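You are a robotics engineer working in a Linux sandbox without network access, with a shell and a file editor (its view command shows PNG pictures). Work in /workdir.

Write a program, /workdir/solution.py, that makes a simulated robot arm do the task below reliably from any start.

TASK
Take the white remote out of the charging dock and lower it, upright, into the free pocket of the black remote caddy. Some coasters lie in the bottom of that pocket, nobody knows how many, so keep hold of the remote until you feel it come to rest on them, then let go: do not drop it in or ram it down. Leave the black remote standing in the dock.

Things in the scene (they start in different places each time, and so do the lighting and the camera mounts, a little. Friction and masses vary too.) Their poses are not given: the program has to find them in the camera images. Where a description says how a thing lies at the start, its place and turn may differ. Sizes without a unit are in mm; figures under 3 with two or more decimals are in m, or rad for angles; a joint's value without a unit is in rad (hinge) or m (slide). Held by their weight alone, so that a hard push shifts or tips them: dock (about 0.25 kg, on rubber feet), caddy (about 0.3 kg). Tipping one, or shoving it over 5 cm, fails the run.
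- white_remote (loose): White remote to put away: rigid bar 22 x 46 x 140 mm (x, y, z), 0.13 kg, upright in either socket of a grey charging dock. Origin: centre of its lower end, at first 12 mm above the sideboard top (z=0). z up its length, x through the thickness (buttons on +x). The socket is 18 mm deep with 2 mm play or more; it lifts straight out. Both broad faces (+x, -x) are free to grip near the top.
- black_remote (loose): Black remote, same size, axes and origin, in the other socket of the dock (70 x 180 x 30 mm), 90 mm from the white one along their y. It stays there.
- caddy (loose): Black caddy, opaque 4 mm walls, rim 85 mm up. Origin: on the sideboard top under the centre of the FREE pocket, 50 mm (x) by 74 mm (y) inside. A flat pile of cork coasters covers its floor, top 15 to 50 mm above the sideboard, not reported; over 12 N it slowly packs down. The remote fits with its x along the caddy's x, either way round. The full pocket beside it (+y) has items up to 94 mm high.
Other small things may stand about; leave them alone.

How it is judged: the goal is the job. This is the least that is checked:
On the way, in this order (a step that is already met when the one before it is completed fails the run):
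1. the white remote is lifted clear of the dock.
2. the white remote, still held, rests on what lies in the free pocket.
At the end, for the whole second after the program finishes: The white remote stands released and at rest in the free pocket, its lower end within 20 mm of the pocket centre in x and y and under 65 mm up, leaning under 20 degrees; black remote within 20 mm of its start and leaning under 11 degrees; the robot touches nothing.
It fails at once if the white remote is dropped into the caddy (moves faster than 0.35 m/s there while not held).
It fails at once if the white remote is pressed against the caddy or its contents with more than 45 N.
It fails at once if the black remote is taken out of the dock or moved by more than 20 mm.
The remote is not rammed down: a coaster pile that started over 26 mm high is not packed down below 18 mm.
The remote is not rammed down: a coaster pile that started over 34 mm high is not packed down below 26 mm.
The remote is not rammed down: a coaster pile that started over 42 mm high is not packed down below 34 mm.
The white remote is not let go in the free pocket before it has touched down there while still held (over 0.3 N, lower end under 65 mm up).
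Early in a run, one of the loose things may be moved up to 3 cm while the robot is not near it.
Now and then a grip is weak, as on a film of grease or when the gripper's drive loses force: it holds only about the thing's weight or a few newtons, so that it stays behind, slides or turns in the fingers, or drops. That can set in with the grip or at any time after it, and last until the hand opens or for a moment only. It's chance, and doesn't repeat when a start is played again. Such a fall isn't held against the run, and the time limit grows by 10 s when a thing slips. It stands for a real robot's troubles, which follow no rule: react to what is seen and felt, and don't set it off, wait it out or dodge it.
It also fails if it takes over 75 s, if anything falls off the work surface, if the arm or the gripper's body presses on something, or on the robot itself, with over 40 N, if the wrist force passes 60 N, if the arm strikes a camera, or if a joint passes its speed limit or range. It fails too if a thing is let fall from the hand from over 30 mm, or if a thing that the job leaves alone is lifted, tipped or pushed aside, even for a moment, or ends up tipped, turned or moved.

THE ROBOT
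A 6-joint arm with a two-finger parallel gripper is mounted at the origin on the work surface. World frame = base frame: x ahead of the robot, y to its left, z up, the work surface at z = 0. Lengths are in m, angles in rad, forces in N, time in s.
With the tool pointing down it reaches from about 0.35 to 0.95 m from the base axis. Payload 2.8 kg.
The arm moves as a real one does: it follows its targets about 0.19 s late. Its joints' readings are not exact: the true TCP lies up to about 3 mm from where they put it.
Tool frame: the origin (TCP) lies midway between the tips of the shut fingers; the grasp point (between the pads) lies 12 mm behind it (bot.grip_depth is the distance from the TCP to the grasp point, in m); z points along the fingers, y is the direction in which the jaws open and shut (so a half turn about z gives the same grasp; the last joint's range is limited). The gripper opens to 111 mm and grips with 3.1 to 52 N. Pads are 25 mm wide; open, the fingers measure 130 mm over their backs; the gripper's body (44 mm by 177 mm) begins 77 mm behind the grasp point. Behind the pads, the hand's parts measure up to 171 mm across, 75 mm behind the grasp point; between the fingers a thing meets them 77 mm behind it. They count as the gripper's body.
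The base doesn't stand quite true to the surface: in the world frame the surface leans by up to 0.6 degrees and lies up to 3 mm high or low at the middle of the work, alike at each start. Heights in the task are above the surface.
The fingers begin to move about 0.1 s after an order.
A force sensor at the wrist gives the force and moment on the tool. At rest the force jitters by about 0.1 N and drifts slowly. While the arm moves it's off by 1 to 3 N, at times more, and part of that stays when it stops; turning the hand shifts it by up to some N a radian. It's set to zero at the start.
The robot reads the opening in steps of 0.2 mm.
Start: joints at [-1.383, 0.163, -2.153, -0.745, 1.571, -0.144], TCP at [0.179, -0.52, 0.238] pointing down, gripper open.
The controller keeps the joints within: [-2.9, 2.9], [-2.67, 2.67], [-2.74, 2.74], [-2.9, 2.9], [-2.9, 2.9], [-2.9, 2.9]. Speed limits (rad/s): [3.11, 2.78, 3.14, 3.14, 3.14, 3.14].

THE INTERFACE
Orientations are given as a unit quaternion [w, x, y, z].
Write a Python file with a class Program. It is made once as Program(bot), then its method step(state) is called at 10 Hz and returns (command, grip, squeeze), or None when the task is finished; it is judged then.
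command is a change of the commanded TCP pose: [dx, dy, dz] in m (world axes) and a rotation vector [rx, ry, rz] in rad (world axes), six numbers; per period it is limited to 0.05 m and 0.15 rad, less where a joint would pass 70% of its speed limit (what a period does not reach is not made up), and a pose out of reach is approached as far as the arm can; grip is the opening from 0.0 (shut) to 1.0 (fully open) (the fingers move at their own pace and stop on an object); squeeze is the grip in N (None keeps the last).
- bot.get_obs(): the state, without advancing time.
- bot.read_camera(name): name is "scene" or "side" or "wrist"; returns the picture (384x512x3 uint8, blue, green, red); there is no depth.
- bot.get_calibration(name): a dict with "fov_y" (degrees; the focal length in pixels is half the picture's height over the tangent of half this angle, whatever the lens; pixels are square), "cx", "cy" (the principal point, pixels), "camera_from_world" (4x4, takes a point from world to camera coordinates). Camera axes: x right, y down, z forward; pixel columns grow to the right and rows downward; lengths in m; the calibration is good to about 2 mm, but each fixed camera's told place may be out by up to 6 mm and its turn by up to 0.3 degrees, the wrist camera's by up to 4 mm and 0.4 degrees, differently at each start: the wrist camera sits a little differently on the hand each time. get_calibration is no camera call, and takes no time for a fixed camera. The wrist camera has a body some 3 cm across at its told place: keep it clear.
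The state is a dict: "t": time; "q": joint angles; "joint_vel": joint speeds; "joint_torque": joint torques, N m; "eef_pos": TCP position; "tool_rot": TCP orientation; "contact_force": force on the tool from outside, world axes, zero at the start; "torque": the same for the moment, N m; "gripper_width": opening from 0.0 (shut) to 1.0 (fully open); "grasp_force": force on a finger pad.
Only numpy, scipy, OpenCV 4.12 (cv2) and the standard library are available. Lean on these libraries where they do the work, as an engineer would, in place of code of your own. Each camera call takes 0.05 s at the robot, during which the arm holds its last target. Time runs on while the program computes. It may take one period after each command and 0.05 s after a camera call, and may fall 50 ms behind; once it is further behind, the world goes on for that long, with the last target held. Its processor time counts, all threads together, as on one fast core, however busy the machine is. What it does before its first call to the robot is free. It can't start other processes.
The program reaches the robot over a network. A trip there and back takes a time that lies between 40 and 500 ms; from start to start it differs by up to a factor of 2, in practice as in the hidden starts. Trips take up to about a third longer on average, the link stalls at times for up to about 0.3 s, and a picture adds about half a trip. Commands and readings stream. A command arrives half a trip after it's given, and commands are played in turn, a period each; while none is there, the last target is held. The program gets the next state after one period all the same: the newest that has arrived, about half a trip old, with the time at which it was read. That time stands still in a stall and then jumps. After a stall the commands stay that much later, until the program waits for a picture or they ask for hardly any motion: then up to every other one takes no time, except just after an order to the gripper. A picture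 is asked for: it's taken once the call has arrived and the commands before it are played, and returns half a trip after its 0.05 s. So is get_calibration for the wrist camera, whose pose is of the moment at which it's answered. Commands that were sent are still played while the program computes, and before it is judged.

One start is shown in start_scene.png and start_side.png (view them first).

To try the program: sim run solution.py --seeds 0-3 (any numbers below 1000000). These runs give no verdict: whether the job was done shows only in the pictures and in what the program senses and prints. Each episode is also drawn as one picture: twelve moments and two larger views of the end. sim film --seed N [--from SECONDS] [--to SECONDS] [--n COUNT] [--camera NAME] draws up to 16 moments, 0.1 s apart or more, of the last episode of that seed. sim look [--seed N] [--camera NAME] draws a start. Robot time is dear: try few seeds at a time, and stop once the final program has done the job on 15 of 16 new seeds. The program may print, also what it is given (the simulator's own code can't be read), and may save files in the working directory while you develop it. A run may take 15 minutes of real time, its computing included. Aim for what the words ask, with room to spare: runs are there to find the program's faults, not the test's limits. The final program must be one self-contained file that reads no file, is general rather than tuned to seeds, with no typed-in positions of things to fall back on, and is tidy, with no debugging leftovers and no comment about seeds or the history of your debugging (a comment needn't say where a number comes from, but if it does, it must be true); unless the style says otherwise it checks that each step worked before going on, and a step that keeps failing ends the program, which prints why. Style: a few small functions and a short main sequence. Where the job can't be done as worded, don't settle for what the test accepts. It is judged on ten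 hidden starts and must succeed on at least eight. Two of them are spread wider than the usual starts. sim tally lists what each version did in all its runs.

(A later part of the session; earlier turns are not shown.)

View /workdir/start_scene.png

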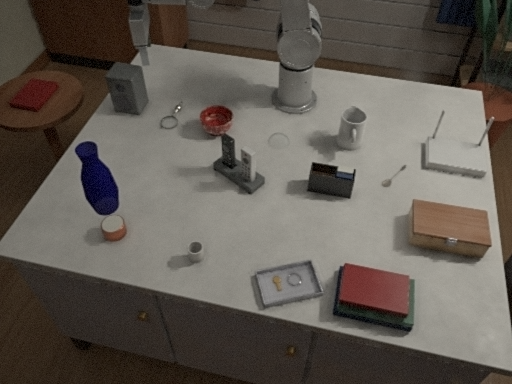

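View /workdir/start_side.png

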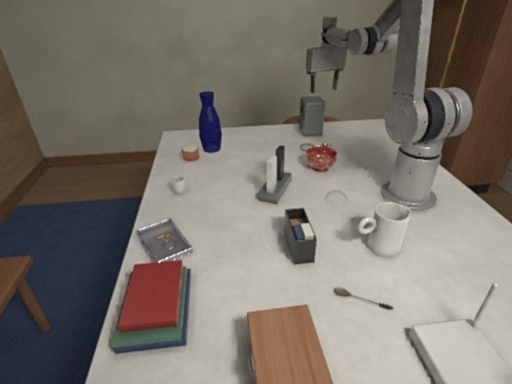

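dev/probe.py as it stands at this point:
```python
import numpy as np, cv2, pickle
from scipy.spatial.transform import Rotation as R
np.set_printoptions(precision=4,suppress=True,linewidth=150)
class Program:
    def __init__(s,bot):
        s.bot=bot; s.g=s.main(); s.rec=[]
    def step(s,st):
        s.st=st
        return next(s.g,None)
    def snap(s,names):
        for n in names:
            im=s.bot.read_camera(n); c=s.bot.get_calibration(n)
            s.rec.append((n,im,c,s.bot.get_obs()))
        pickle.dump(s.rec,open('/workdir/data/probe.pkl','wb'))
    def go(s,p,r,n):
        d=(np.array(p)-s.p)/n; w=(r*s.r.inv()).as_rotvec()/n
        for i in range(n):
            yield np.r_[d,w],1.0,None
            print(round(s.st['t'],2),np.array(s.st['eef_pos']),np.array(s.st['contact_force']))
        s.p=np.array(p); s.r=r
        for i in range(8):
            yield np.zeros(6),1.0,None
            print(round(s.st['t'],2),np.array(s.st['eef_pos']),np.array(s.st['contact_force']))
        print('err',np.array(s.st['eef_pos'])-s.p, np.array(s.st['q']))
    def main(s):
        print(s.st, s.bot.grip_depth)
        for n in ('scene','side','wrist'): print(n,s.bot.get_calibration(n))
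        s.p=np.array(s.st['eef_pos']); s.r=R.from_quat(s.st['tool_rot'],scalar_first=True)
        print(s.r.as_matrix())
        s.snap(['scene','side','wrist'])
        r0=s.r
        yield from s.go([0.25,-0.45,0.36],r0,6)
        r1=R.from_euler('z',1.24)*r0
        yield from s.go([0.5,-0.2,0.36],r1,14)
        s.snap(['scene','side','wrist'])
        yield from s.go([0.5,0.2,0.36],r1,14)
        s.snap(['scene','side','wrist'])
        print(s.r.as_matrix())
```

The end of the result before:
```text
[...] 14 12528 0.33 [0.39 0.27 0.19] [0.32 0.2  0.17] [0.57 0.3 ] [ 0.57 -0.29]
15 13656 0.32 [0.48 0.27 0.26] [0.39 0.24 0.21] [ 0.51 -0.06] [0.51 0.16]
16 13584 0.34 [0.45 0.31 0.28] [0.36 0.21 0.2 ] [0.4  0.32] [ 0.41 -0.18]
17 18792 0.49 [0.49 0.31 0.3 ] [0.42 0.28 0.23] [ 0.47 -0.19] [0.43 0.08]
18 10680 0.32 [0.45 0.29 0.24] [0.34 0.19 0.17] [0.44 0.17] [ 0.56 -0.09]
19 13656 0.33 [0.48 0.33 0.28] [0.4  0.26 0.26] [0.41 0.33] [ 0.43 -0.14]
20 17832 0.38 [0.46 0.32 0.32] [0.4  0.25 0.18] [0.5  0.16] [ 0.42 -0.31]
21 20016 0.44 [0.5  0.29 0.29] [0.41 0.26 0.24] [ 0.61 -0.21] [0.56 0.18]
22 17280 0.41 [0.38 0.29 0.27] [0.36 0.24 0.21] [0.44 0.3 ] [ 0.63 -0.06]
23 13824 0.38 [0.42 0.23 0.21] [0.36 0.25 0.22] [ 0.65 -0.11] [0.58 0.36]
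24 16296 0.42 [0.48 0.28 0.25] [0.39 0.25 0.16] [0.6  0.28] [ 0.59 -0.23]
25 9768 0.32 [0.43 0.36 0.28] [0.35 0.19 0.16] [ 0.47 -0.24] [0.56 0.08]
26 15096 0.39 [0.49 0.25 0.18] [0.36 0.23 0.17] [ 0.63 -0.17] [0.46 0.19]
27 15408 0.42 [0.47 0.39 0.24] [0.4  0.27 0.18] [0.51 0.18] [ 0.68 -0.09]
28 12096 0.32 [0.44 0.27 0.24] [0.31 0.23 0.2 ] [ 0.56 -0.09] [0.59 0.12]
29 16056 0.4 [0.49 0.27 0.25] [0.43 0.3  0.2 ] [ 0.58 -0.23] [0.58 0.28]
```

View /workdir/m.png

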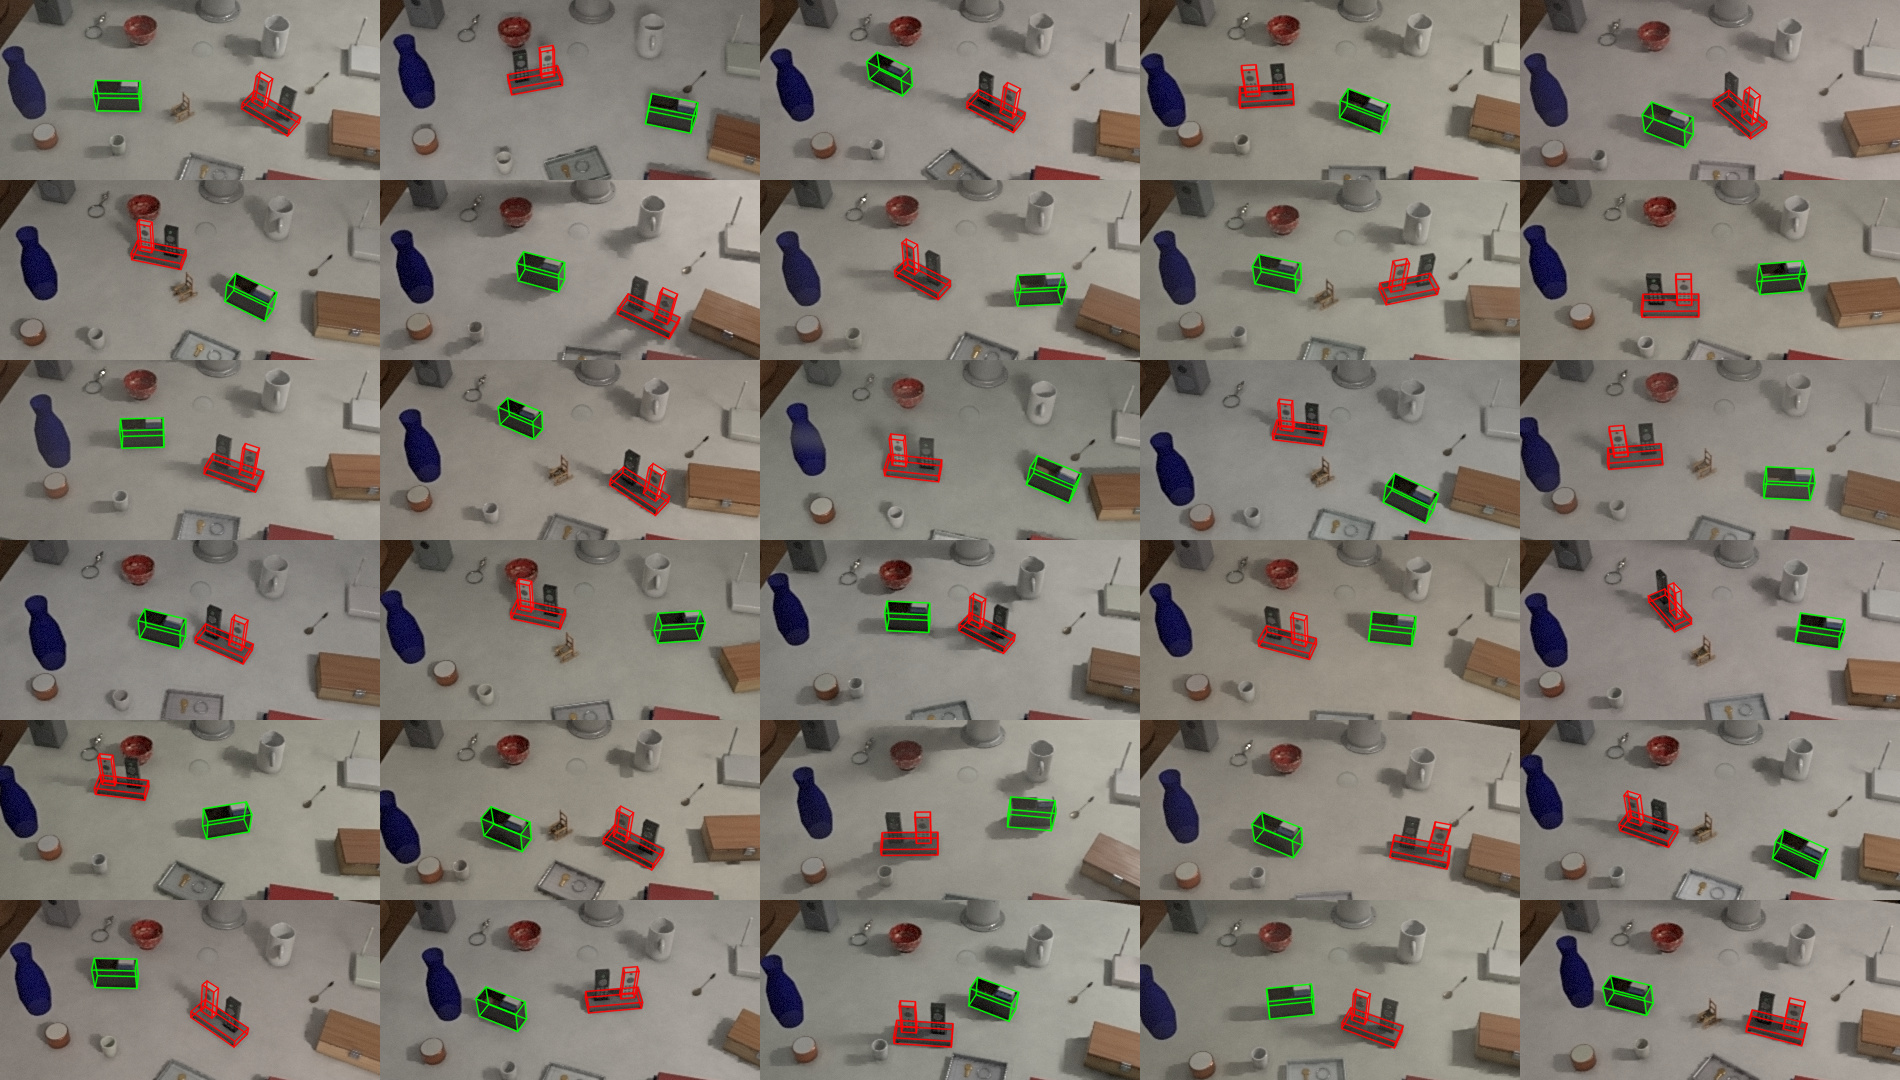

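```bash
cd /workdir; cat > dev/proto_main.py <<'E'

import pickle, os
np.set_printoptions(precision=4,suppress=True,linewidth=170)
def down(xyz,yaw):
    return pose(xyz,(0,0,yaw))@pose(rotvec=(np.pi,0,0))
def heading(T): return np.arctan2(T[1,0],T[0,0])
def tcp(st):
    return pose(st['eef_pos'],Rotation.from_quat(st['tool_rot'],scalar_first=True).as_rotvec())
def wrap(a): return (a+np.pi)%(2*np.pi)-np.pi
class Program:
    def __init__(s,bot):
        s.bot=bot; s.g=s.main(); s.rec=[]; s.log=[]; s.grip=1.0; s.sq=15; s.tag=''
    def step(s,st):
        s.st=st
        r=next(s.g,None)
        s.log.append((s.tag,st,s.T.copy()))
        if r is None:
            n=len([f for f in os.listdir('/workdir/data') if f.startswith('proto')])
            pickle.dump((s.rec,s.log),open(f'/workdir/data/proto{n}.pkl','wb'))
        return r
    def look(s,n,blur=1.0):
        im=s.bot.read_camera(n); c=s.bot.get_calibration(n); s.st=s.bot.get_obs()
        s.rec.append((s.tag,n,im,c,s.st))
        return View(im,c,blur)
    def send(s,T):
        c=np.r_[T[:3,3]-s.T[:3,3],Rotation.from_matrix(T[:3,:3]@s.T[:3,:3].T).as_rotvec()]
        s.T=T
        return c,s.grip,s.sq
    def wait(s,n):
        for i in range(n): yield s.send(s.T)
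    def go(s,G,v=0.35,settle=True):
        def cyl(T):
            az=np.arctan2(T[1,3],T[0,3]); return np.array([np.hypot(*T[:2,3]),az,T[2,3],az+wrap(heading(T)-az)])
        a,b=cyl(s.T),cyl(G)
        n=int(max(np.linalg.norm(G[:3,3]-s.T[:3,3])/v,abs(a[3]-b[3])/0.9)*10)+3
        for u in np.linspace(0,1,n+1)[1:]:
            r,az,z,yaw=a+(b-a)*(u*u*(3-2*u))
            yield s.send(down((r*np.cos(az),r*np.sin(az),z),yaw))
        for i in range(15*settle):
            if np.linalg.norm(s.st['eef_pos']-G[:3,3])<0.0015 and abs(s.st['joint_vel']).max()<0.02: break
            yield s.send(s.T)
    def yawfor(s,T):
        az=np.arctan2(T[1,3],T[0,3])
        o=[heading(T)+k for k in (np.pi/2,-np.pi/2)]
        o=[y for y in o if abs(wrap(az-0.15-y))<2.6]
        return min(o,key=lambda y:abs(az+wrap(y-az)-heading(s.T)))
    def main(s):
        s.T=tcp(s.st); s.tag='start'
        vs=[s.look('scene',1.2),s.look('side',1.2)]; s.look('wrist')
        cad,sc=search(CADDY,vs,0)[0][0]
        rem,sr=search(DOCK,vs,0.012,cad@np.r_[CADDY[0].centre,1])[0][0]
        print(cad[:3,3],heading(cad),sc,rem[:3,3],heading(rem),sr)
        yield from s.go(pose((0,0,0.06))@s.T,settle=False)
        y=s.yawfor(rem); s.tag='above'
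        yield from s.go(down((*rem[:2,3],0.27),y)@pose((-0.07,0,0)))
        v=s.look('wrist',2); rem,sr=fit(TOP,rem,(.035,.035,0,0,0,.3),[v],iters=60)
        v=View(s.rec[-1][2],s.rec[-1][3],1); rem,sr=fit(TOP,rem,(.004,.004,.012,0,0,.06),[v])
        print(s.st['t'],rem[:3,3],heading(rem),sr)
        y=s.yawfor(rem); s.tag='pre'
        yield from s.go(down((*rem[:2,3],0.18),y))
        v=s.look('wrist'); r2,sr=fit(TOP,rem,(.006,.006,.006,0,0,.06),[v]); print(s.st['t'],r2[:3,3],heading(r2),sr)
        s.tag='down'; zg=0.152-0.045
        yield from s.go(down((*rem[:2,3],zg),y),0.12)
        s.look('wrist')
        s.tag='close'; s.grip=0
        yield from s.wait(18)
        s.look('wrist'); s.tag='lift'
        yield from s.go(pose((0,0,0.03))@s.T,0.06)
        yield from s.wait(4)
        s.look('wrist');s.tag='lift2'
        yield from s.go(down((*rem[:2,3],0.275),y),0.25,False)
        y=s.yawfor(cad); c=cad@np.r_[CADDY[0].centre,1]; s.tag='carry'
        yield from s.go(down((*c[:2],0.275),y)@pose((-0.06,0,0)))
        v=s.look('wrist',2); s.look('scene'); s.look('side')
        cad,sc=fit(CADDY,cad,(.04,.04,0,0,0,.3),[v],iters=60)
        if cad[1,1]<0: cad=cad@pose((0,0.064,0),(0,0,np.pi))
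        print(s.st['t'],cad[:3,3],heading(cad),sc)
        y=s.yawfor(cad); s.tag='hover'
        yield from s.go(down((*cad[:2,3],0.095+0.115),y))
        s.look('wrist'); s.look('scene'); s.look('side'); s.tag='enter'
        yield from s.go(down((*cad[:2,3],0.095+0.062),y),0.08)
        yield from s.wait(4)
        f0=s.st['contact_force'][2]; s.tag='feel'
        while s.st['contact_force'][2]-f0<2.5 and s.T[2,3]>0.1:
            yield s.send(pose((0,0,-0.0006))@s.T)
        s.tag='rest'
        yield from s.wait(10)
        s.look('wrist'); s.tag='open'; s.grip=0.5
        yield from s.wait(10); s.tag='leave'
        yield from s.go(pose((0,0,0.08))@s.T,0.15)
        s.look('wrist'); s.look('scene'); s.look('side')
E
cat dev/vis.py dev/proto_main.py > dev/proto.py; sim run dev/proto.py --seeds 1-2
cat > dev/show.py <<'E'
import sys,pickle,cv2,numpy as np
np.set_printoptions(precision=2,suppress=True,linewidth=170)
rec,log=pickle.load(open(sys.argv[1],'rb'))
for tag,st,T in log:
    if tag in sys.argv[2:]: print(tag,round(st['t'],2),'z %.1f cmd %.1f'%(st['eef_pos'][2]*1e3,T[2,3]*1e3),st['contact_force'],st['torque'],'w %.1f g %.1f'%(st['gripper_width']*111,st['grasp_force']))
I=[]
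for tag,n,im,c,st in rec:
    im=im.copy(); cv2.putText(im,f"{tag} {st['t']:.1f}",(5,20),0,0.6,(0,255,255)); 
    if n=='wrist' or tag!='start': I.append(im)
I+= [I[0]*0]*(-len(I)%4)
cv2.imwrite('m.png',np.vstack([np.hstack(I[i:i+4]) for i in range(0,len(I),4)]))
E
python3 dev/show.py data/proto0.pkl close lift enter feel rest open
```

View /workdir/m.png

```text
seed 1: ran (36.61 s, 0.38 s of it while the program computed)
  peaks (forces smoothed over 0.04 s; joint_speed as a share of its limit): {'wrist_N': 13.26, 'joint_speed': 0.4}
  printed:
    [0.5288 0.3073 0.    ] -0.08091560397461672 0.4250455531672297 [ 0.432 -0.081  0.012] -2.6687388945556756 0.33090273900641465
    5.0333 [ 0.4273 -0.0852  0.0016] -2.655383752479339 0.6082772591854984
    7.2083 [ 0.4303 -0.0904 -0.0043] -2.714901530300387 0.3424057765962716
    18.925 [0.5556 0.2933 0.    ] -0.07719144024032085 0.43252230593521396
seed 2: ran (42.07 s, 0.88 s of it while the program computed)
  peaks (forces smoothed over 0.04 s; joint_speed as a share of its limit): {'wrist_N': 13.89, 'joint_speed': 0.39}
  printed:
    [ 0.4777 -0.2616  0.    ] -0.33612776048373083 0.46720551949561584 [0.5702 0.1909 0.012 ] 2.7446088626370067 0.3565133672040188
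    7.25 [0.5639 0.1851 0.0061] 2.7330768694276553 0.6860185900292146
    10.0417 [0.5644 0.1886 0.0001] 2.775406854016996 0.3636980788345782
    23.625 [ 0.4792 -0.2651  0.    ] -0.35386781320046135 0.4749202202764267
seed 1 drawn, picture: /workdir/pics/film_3_1.png
seed 2 drawn, picture: /workdir/pics/film_3_2.png
2 run
close 8.75 z 108.0 cmd 107.0 [0.24 0.17 0.18] [-0.   -0.   -0.01] w 111.0 g 0.0
close 9.46 z 107.6 cmd 107.0 [ 0.03  0.19 -0.41] [-0.    0.01  0.01] w 111.0 g 0.0
close 9.58 z 107.5 cmd 107.0 [-0.03  0.05  0.04] [0.01 0.01 0.  ] w 111.0 g 0.0
close 9.68 z 107.4 cmd 107.0 [0.24 0.28 0.09] [-0.01 -0.02  0.  ] w 111.0 g 0.0
close 9.78 z 107.5 cmd 107.0 [0.05 0.21 0.17] [ 0. -0.  0.] w 103.5 g 0.0
close 9.88 z 107.4 cmd 107.0 [0.12 0.27 0.23] [ 0.01  0.   -0.01] w 91.7 g 0.0
close 9.97 z 107.4 cmd 107.0 [0.14 0.26 0.07] [-0.   -0.    0.02] w 79.4 g 0.0
close 10.06 z 107.5 cmd 107.0 [0.03 0.12 0.06] [ 0.   -0.    0.01] w 69.2 g 0.0
close 10.13 z 107.4 cmd 107.0 [-0.1   0.11  0.16] [-0.02 -0.01  0.01] w 59.9 g 0.0
close 10.23 z 107.4 cmd 107.0 [0.03 0.04 0.23] [-0.02  0.   -0.  ] w 47.8 g 0.0
close 10.38 z 107.5 cmd 107.0 [0.12 0.25 0.06] [ 0.01 -0.    0.  ] w 30.3 g 0.0
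close 10.47 z 107.4 cmd 107.0 [ 0.45 -0.35 -0.94] [-0.07 -0.02 -0.02] w 22.1 g 14.9
close 10.58 z 107.4 cmd 107.0 [ 0.22  0.15 -1.17] [0.   0.   0.01] w 22.1 g 14.9
close 10.68 z 107.4 cmd 107.0 [ 0.11  0.23 -1.15] [0.   0.02 0.01] w 22.1 g 14.9
close 10.76 z 107.4 cmd 107.0 [-0.02  0.2  -1.2 ] [-0.02 -0.01  0.01] w 22.1 g 14.9
close 10.85 z 107.4 cmd 107.0 [ 0.12  0.3  -1.13] [ 0.   -0.01  0.01] w 22.1 g 14.9
close 10.97 z 107.4 cmd 107.0 [ 0.23  0.25 -1.1 ] [-0.    0.01  0.01] w 22.1 g 14.9
close 11.04 z 107.4 cmd 107.0 [ 0.16  0.04 -1.2 ] [-0.01  0.    0.02] w 22.1 g 14.9
lift 11.18 z 107.4 cmd 108.3 [ 0.3   0.18 -1.16] [-0.01 -0.    0.02] w 22.1 g 14.9
lift 11.88 z 107.5 cmd 111.7 [ 0.25  0.27 -1.23] [ 0.   -0.02  0.01] w 22.1 g 14.9
lift 12.0 z 107.4 cmd 116.5 [ 0.43 -0.1  -1.27] [ 0.02  0.01 -0.01] w 22.1 g 14.9
lift 12.07 z 107.4 cmd 122.0 [ 0.18  0.2  -1.21] [-0.02 -0.01  0.  ] w 22.1 g 14.9
lift 12.2 z 107.4 cmd 127.5 [ 0.32  0.35 -1.39] [ 0.02 -0.01  0.01] w 22.1 g 14.9
lift 12.3 z 107.6 cmd 132.3 [ 0.51  0.35 -1.12] [-0.02 -0.    0.01] w 22.1 g 14.9
lift 12.38 z 109.4 cmd 135.7 [ 0.4  -1.01 -2.29] [-0.16 -0.12 -0.  ] w 22.1 g 14.9
lift 12.48 z 115.0 cmd 137.0 [-0.82 -0.04 -1.82] [-0.23 -0.07 -0.01] w 21.9 g 14.9
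lift 12.57 z 121.2 cmd 137.0 [ 0.42  0.52 -0.52] [-0.02 -0.   -0.  ] w 21.9 g 14.9
lift 12.7 z 128.8 cmd 137.0 [-0.31  0.06  0.3 ] [ 0.01  0.   -0.  ] w 21.9 g 14.9
lift 12.77 z 131.8 cmd 137.0 [-0.65 -0.53 -0.41] [-0.02 -0.   -0.01] w 21.9 g 14.9
lift 12.9 z 135.7 cmd 137.0 [ 1.18  0.52 -1.22] [ 0.02 -0.01  0.01] w 21.9 g 14.9
lift 12.99 z 137.1 cmd 137.0 [ 0.61 -0.14 -1.1 ] [-0.    0.01  0.01] w 21.9 g 14.9
lift 13.09 z 137.3 cmd 137.0 [ 0.36  0.51 -1.47] [-0.   -0.02 -0.  ] w 21.9 g 14.9
lift 13.15 z 137.2 cmd 137.0 [ 0.02  0.14 -1.23] [-0.01 -0.    0.02] w 21.9 g 14.9
lift 13.29 z 137.1 cmd 137.0 [ 0.05  0.16 -1.24] [-0.02  0.01  0.01] w 21.9 g 14.9
lift 13.4 z 137.1 cmd 137.0 [ 0.12  0.02 -1.2 ] [ 0.  0. -0.] w 21.9 g 14.9
enter 20.24 z 211.1 cmd 208.2 [-0.18  0.25 -1.41] [-0.    0.01 -0.01] w 21.9 g 14.9
enter 21.62 z 210.7 cmd 203.3 [-0.07 -0.08 -1.45] [ 0.   -0.01  0.  ] w 21.9 g 14.9
enter 21.73 z 210.7 cmd 196.3 [ 0.07 -0.17 -1.19] [ 0.  0. -0.] w 21.9 g 14.9
enter 21.83 z 210.7 cmd 187.9 [-0.05 -0.04 -1.05] [-0.01  0.   -0.02] w 21.9 g 14.9
enter 21.93 z 210.5 cmd 179.1 [-0.14 -0.4  -1.06] [ 0.   -0.03  0.  ] w 21.9 g 14.9
enter 22.02 z 207.8 cmd 170.7 [-0.33 -0.05 -1.19] [0.   0.01 0.01] w 21.9 g 14.9
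enter 22.14 z 201.7 cmd 163.7 [ 0.51  0.73 -1.68] [-0.    0.01 -0.01] w 21.9 g 14.9
enter 22.24 z 194.6 cmd 158.8 [ 0.95  0.55 -1.03] [-0.   -0.01 -0.01] w 21.9 g 14.9
enter 22.34 z 186.5 cmd 157.0 [-0.55 -0.21 -0.51] [ 0.    0.01 -0.01] w 21.9 g 14.9
enter 22.42 z 180.6 cmd 157.0 [ 0.17 -0.61 -1.6 ] [ 0.   -0.01  0.01] w 21.9 g 14.9
enter 22.55 z 171.2 cmd 157.0 [ 0.14  0.03 -1.48] [-0.01 -0.   -0.01] w 21.9 g 14.9
enter 22.62 z 166.2 cmd 157.0 [-0.52 -0.19 -0.83] [-0.01  0.    0.01] w 21.9 g 14.9
enter 22.74 z 160.1 cmd 157.0 [ 0.14 -0.67 -1.55] [-0.    0.01  0.01] w 21.9 g 14.9
enter 22.82 z 158.1 cmd 157.0 [ 0.35  0.03 -1.19] [ 0.01  0.01 -0.  ] w 21.9 g 14.9
enter 22.94 z 158.0 cmd 157.0 [ 0.32  0.55 -0.76] [0.   0.   0.01] w 21.9 g 14.9
enter 23.04 z 158.1 cmd 157.0 [ 0.03  0.15 -1.21] [-0.03 -0.   -0.  ] w 21.9 g 14.9
enter 23.13 z 158.1 cmd 157.0 [-0.02  0.3  -0.88] [-0.    0.   -0.03] w 21.9 g 14.9
enter 23.24 z 158.1 cmd 157.0 [ 0.    0.23 -0.89] [-0. -0. -0.] w 21.9 g 14.9
feel 23.34 z 158.1 cmd 156.4 [-0.27  0.3  -0.95] [ 0.02  0.   -0.02] w 21.9 g 14.9
feel 23.42 z 158.0 cmd 155.8 [ 0.08  0.34 -0.82] [0.01 0.   0.01] w 21.9 g 14.9
feel 23.53 z 158.0 cmd 155.2 [-0.03  0.29 -0.96] [ 0.    0.01 -0.  ] w 21.9 g 14.9
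feel 23.62 z 158.0 cmd 154.6 [ 0.06  0.2  -0.73] [0.01 0.01 0.01] w 21.9 g 14.9
feel 23.74 z 157.5 cmd 154.0 [-0.14 -0.07 -1.16] [-0.02  0.02 -0.01] w 21.9 g 14.9
feel 23.83 z 157.0 cmd 153.4 [ 0.29 -0.16 -0.94] [ 0.01 -0.01 -0.01] w 21.9 g 14.9
feel 23.93 z 156.6 cmd 152.8 [ 0.47  0.19 -1.02] [ 0.01 -0.04  0.  ] w 21.9 g 14.9
feel 24.04 z 155.6 cmd 152.2 [ 0.07  0.45 -1.35] [-0.01 -0.   -0.  ] w 21.9 g 14.9
feel 24.12 z 155.2 cmd 151.6 [ 0.04 -0.   -1.4 ] [ 0.01 -0.02  0.  ] w 21.9 g 14.9
feel 24.25 z 154.6 cmd 151.0 [ 0.09  0.05 -0.76] [-0.01 -0.01 -0.  ] w 21.9 g 14.9
feel 24.32 z 154.2 cmd 150.4 [ 0.1   0.06 -0.94] [ 0.   -0.02 -0.01] w 21.9 g 14.9
feel 24.45 z 153.5 cmd 149.8 [-0.17  0.11 -0.89] [-0.01 -0.   -0.  ] w 21.9 g 14.9
feel 24.53 z 153.0 cmd 149.2 [-0.08  0.3  -1.46] [ 0.01 -0.02  0.01] w 21.9 g 14.9
feel 24.64 z 152.4 cmd 148.6 [ 0.07  0.21 -1.6 ] [-0.    0.01 -0.01] w 21.9 g 14.9
feel 24.73 z 151.8 cmd 148.0 [ 0.39  0.56 -1.22] [ 0.   -0.02 -0.  ] w 21.9 g 14.9
feel 24.84 z 151.2 cmd 147.4 [-0.24  0.18 -0.98] [-0.   -0.01 -0.02] w 21.9 g 14.9
feel 24.93 z 150.7 cmd 146.8 [-0.03  0.2  -1.29] [-0.   -0.02 -0.01] w 21.9 g 14.9
feel 25.04 z 150.0 cmd 146.2 [ 0.05  0.1  -0.94] [-0.02  0.01  0.01] w 21.9 g 14.9
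feel 25.12 z 149.5 cmd 145.6 [ 0.26  0.2  -1.16] [ 0.   -0.01  0.02] w 21.9 g 14.9
feel 25.23 z 148.8 cmd 145.0 [ 0.08  0.15 -0.93] [-0.   -0.    0.02] w 21.9 g 14.9
feel 25.35 z 148.1 cmd 144.4 [-0.    0.04 -1.14] [-0.01  0.   -0.01] w 21.9 g 14.9
feel 25.44 z 147.6 cmd 143.8 [-0.1   0.01 -0.91] [0.01 0.01 0.  ] w 21.9 g 14.9
feel 25.54 z 146.9 cmd 143.2 [ 0.06 -0.07 -1.56] [ 0.01 -0.01 -0.01] w 21.9 g 14.9
feel 25.64 z 146.3 cmd 142.6 [ 0.22 -0.06 -1.14] [-0.01 -0.    0.  ] w 21.9 g 14.9
feel 25.74 z 145.8 cmd 142.0 [ 0.19 -0.11 -1.34] [ 0.01 -0.    0.01] w 21.9 g 14.9
feel 25.85 z 145.2 cmd 141.4 [ 0.61  0.49 -1.1 ] [ 0.   -0.02  0.01] w 21.9 g 14.9
feel 25.92 z 144.7 cmd 140.8 [ 0.22  0.3  -1.24] [-0.   -0.01 -0.  ] w 21.9 g 14.9
feel 26.04 z 144.0 cmd 140.2 [ 0.34 -0.04 -1.05] [-0. -0. -0.] w 21.9 g 14.9
feel 26.14 z 143.3 cmd 139.6 [ 0.16 -0.42 -1.53] [ 0.02  0.01 -0.02] w 21.9 g 14.9
feel 26.25 z 142.7 cmd 139.0 [ 0.43  0.   -1.53] [-0.01  0.01  0.01] w 21.9 g 14.9
feel 26.3 z 142.4 cmd 138.4 [ 0.14 -0.01 -1.28] [-0.   -0.   -0.01] w 21.9 g 14.9
feel 26.44 z 141.6 cmd 137.8 [ 0.06 -0.01 -1.45] [-0.01 -0.01 -0.01] w 21.9 g 14.9
feel 26.52 z 141.1 cmd 137.2 [ 0.27  0.11 -1.33] [-0.   -0.02 -0.  ] w 21.9 g 14.9
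feel 26.62 z 140.5 cmd 136.6 [-0.1   0.05 -1.46] [0.   0.   0.01] w 21.9 g 14.9
feel 26.73 z 139.9 cmd 136.0 [-0.18 -0.03 -1.14] [-0.    0.01 -0.  ] w 21.9 g 14.9
feel 26.8 z 139.4 cmd 135.4 [-0.34 -0.33 -0.89] [-0.  0. -0.] w 21.9 g 14.9
feel 26.94 z 138.6 cmd 134.8 [-0.2   0.24 -1.12] [0.02 0.01 0.01] w 21.9 g 14.9
feel 27.03 z 138.0 cmd 134.2 [-0.14  0.44 -1.04] [-0.   -0.02 -0.  ] w 21.9 g 14.9
feel 27.13 z 137.5 cmd 133.6 [ 0.18 -0.21 -1.13] [-0.01 -0.    0.01] w 21.9 g 14.9
feel 27.25 z 137.0 cmd 133.0 [-0.09 -0.03 -1.03] [ 0.   -0.   -0.01] w 21.9 g 14.9
feel 27.35 z 136.5 cmd 132.4 [-0.12 -0.16 -0.92] [ 0.01  0.   -0.  ] w 21.9 g 14.9
feel 27.44 z 135.9 cmd 131.8 [-0.21  0.36 -1.28] [ 0.01 -0.01 -0.01] w 21.9 g 14.9
feel 27.55 z 135.2 cmd 131.2 [ 0.1  -0.23 -1.25] [-0.01 -0.01  0.01] w 21.9 g 14.9
feel 27.63 z 134.7 cmd 130.6 [ 0.01  0.06 -1.34] [ 0.   -0.    0.01] w 21.9 g 14.9
feel 27.74 z 134.1 cmd 130.0 [-0.24 -0.03 -0.85] [-0.01  0.   -0.01] w 21.9 g 14.9
feel 27.85 z 133.4 cmd 129.4 [-0.16  0.38 -1.04] [0.01 0.01 0.  ] w 21.9 g 14.9
feel 27.94 z 132.9 cmd 128.8 [ 0.08  0.3  -1.07] [-0.01  0.01  0.  ] w 21.9 g 14.9
feel 28.04 z 132.3 cmd 128.2 [ 0.18  0.27 -1.15] [-0.    0.01 -0.01] w 21.9 g 14.9
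feel 28.15 z 131.6 cmd 127.6 [ 0.42  0.61 -1.1 ] [ 0.    0.   -0.02] w 21.9 g 14.9
feel 28.24 z 131.1 cmd 127.0 [ 0.28  0.07 -1.21] [0.01 0.   0.01] w 21.9 g 14.9
feel 28.34 z 130.5 cmd 126.4 [ 0.59 -0.   -1.32] [-0.02 -0.01  0.  ] w 21.9 g 14.9
feel 28.41 z 130.0 cmd 125.8 [ 0.4  -0.19 -1.4 ] [ 0.   -0.   -0.01] w 21.9 g 14.9
feel 28.53 z 129.3 cmd 125.2 [ 0.22 -0.13 -0.82] [ 0.01  0.   -0.01] w 21.9 g 14.9
feel 28.65 z 128.6 cmd 124.6 [-0.2  -0.37 -1.07] [ 0.  0. -0.] w 21.9 g 14.9
feel 28.73 z 128.1 cmd 124.0 [-0.18  0.06 -1.32] [ 0.   -0.01  0.01] w 21.9 g 14.9
feel 28.84 z 127.5 cmd 123.4 [ 0.14  0.   -1.1 ] [-0.   -0.01  0.  ] w 21.9 g 14.9
feel 28.93 z 127.0 cmd 122.8 [-0.09  0.13 -1.15] [-0.   -0.01  0.02] w 21.9 g 14.9
feel 29.04 z 126.2 cmd 122.2 [ 0.36  0.22 -1.38] [ 0. -0.  0.] w 21.9 g 14.9
feel 29.14 z 125.7 cmd 121.6 [ 0.28  0.29 -1.4 ] [ 0.01 -0.   -0.  ] w 21.9 g 14.9
feel 29.24 z 125.1 cmd 121.0 [ 0.06  0.67 -1.6 ] [ 0.   -0.   -0.01] w 21.9 g 14.9
feel 29.34 z 124.5 cmd 120.4 [-0.21  0.04 -1.4 ] [-0.   -0.01 -0.  ] w 21.9 g 14.9
feel 29.44 z 123.8 cmd 119.8 [-0.06  0.32 -1.31] [ 0.    0.01 -0.  ] w 21.9 g 14.9
feel 29.55 z 123.2 cmd 119.2 [ 0.13  0.4  -1.06] [ 0.  0. -0.] w 21.9 g 14.9
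feel 29.63 z 122.7 cmd 118.6 [ 0.58 -0.08 -1.13] [-0.   -0.    0.01] w 21.9 g 14.9
rest 29.74 z 122.4 cmd 118.6 [-1.07  0.39  3.3 ] [-0.01  0.29 -0.02] w 22.1 g 15.0
rest 29.84 z 122.4 cmd 118.6 [-1.61 -0.38  7.55] [-0.15  0.49 -0.  ] w 22.1 g 15.0
rest 29.94 z 122.3 cmd 118.6 [-2.55 -0.5  11.19] [-0.3   0.79 -0.01] w 22.1 g 15.0
rest 30.04 z 122.1 cmd 118.6 [-2.78 -0.81 12.52] [-0.35  0.89 -0.01] w 22.1 g 15.0
rest 30.14 z 121.8 cmd 118.6 [-3.41 -0.95 13.06] [-0.39  0.94 -0.01] w 22.1 g 15.0
rest 30.23 z 121.3 cmd 118.6 [-3.3  -0.69 12.51] [-0.37  0.94  0.  ] w 22.1 g 15.0
rest 30.3 z 121.2 cmd 118.6 [-2.83 -0.6  11.92] [-0.36  0.86 -0.02] w 22.1 g 15.0
rest 30.43 z 121.1 cmd 118.6 [-2.57 -0.71 11.04] [-0.34  0.8  -0.  ] w 22.1 g 15.0
rest 30.53 z 121.0 cmd 118.6 [-2.75 -0.42 10.8 ] [-0.34  0.8  -0.02] w 22.1 g 15.0
rest 30.64 z 121.0 cmd 118.6 [-2.78 -0.59 10.93] [-0.32  0.79 -0.02] w 22.1 g 15.0
open 30.75 z 121.0 cmd 118.6 [-2.83 -0.46 10.89] [-0.35  0.8  -0.01] w 22.1 g 15.0
open 31.46 z 121.0 cmd 118.6 [-2.6  -0.22 11.04] [-0.33  0.78 -0.01] w 22.1 g 15.0
open 31.56 z 121.1 cmd 118.6 [-2.51 -0.48 11.04] [-0.35  0.8  -0.  ] w 22.1 g 15.0
open 31.66 z 121.0 cmd 118.6 [-2.68 -0.59 10.7 ] [-0.34  0.79  0.  ] w 22.1 g 15.0
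open 31.75 z 120.2 cmd 118.6 [-0.17 -0.    0.33] [-0.    0.   -0.01] w 28.7 g 0.0
open 31.86 z 119.4 cmd 118.6 [-0.55  0.02  0.09] [-0.   -0.02  0.  ] w 41.3 g 0.0
open 31.95 z 119.3 cmd 118.6 [-0.31  0.19  0.08] [-0.02  0.    0.02] w 52.0 g 0.0
open 32.05 z 119.3 cmd 118.6 [-0.27  0.19  0.03] [-0.01 -0.   -0.01] w 55.0 g 0.0
open 32.12 z 119.3 cmd 118.6 [-0.21  0.3  -0.1 ] [-0.01  0.01 -0.01] w 55.5 g 0.0
open 32.26 z 119.3 cmd 118.6 [-0.27  0.32 -0.12] [ 0.01  0.   -0.  ] w 55.5 g 0.0
```

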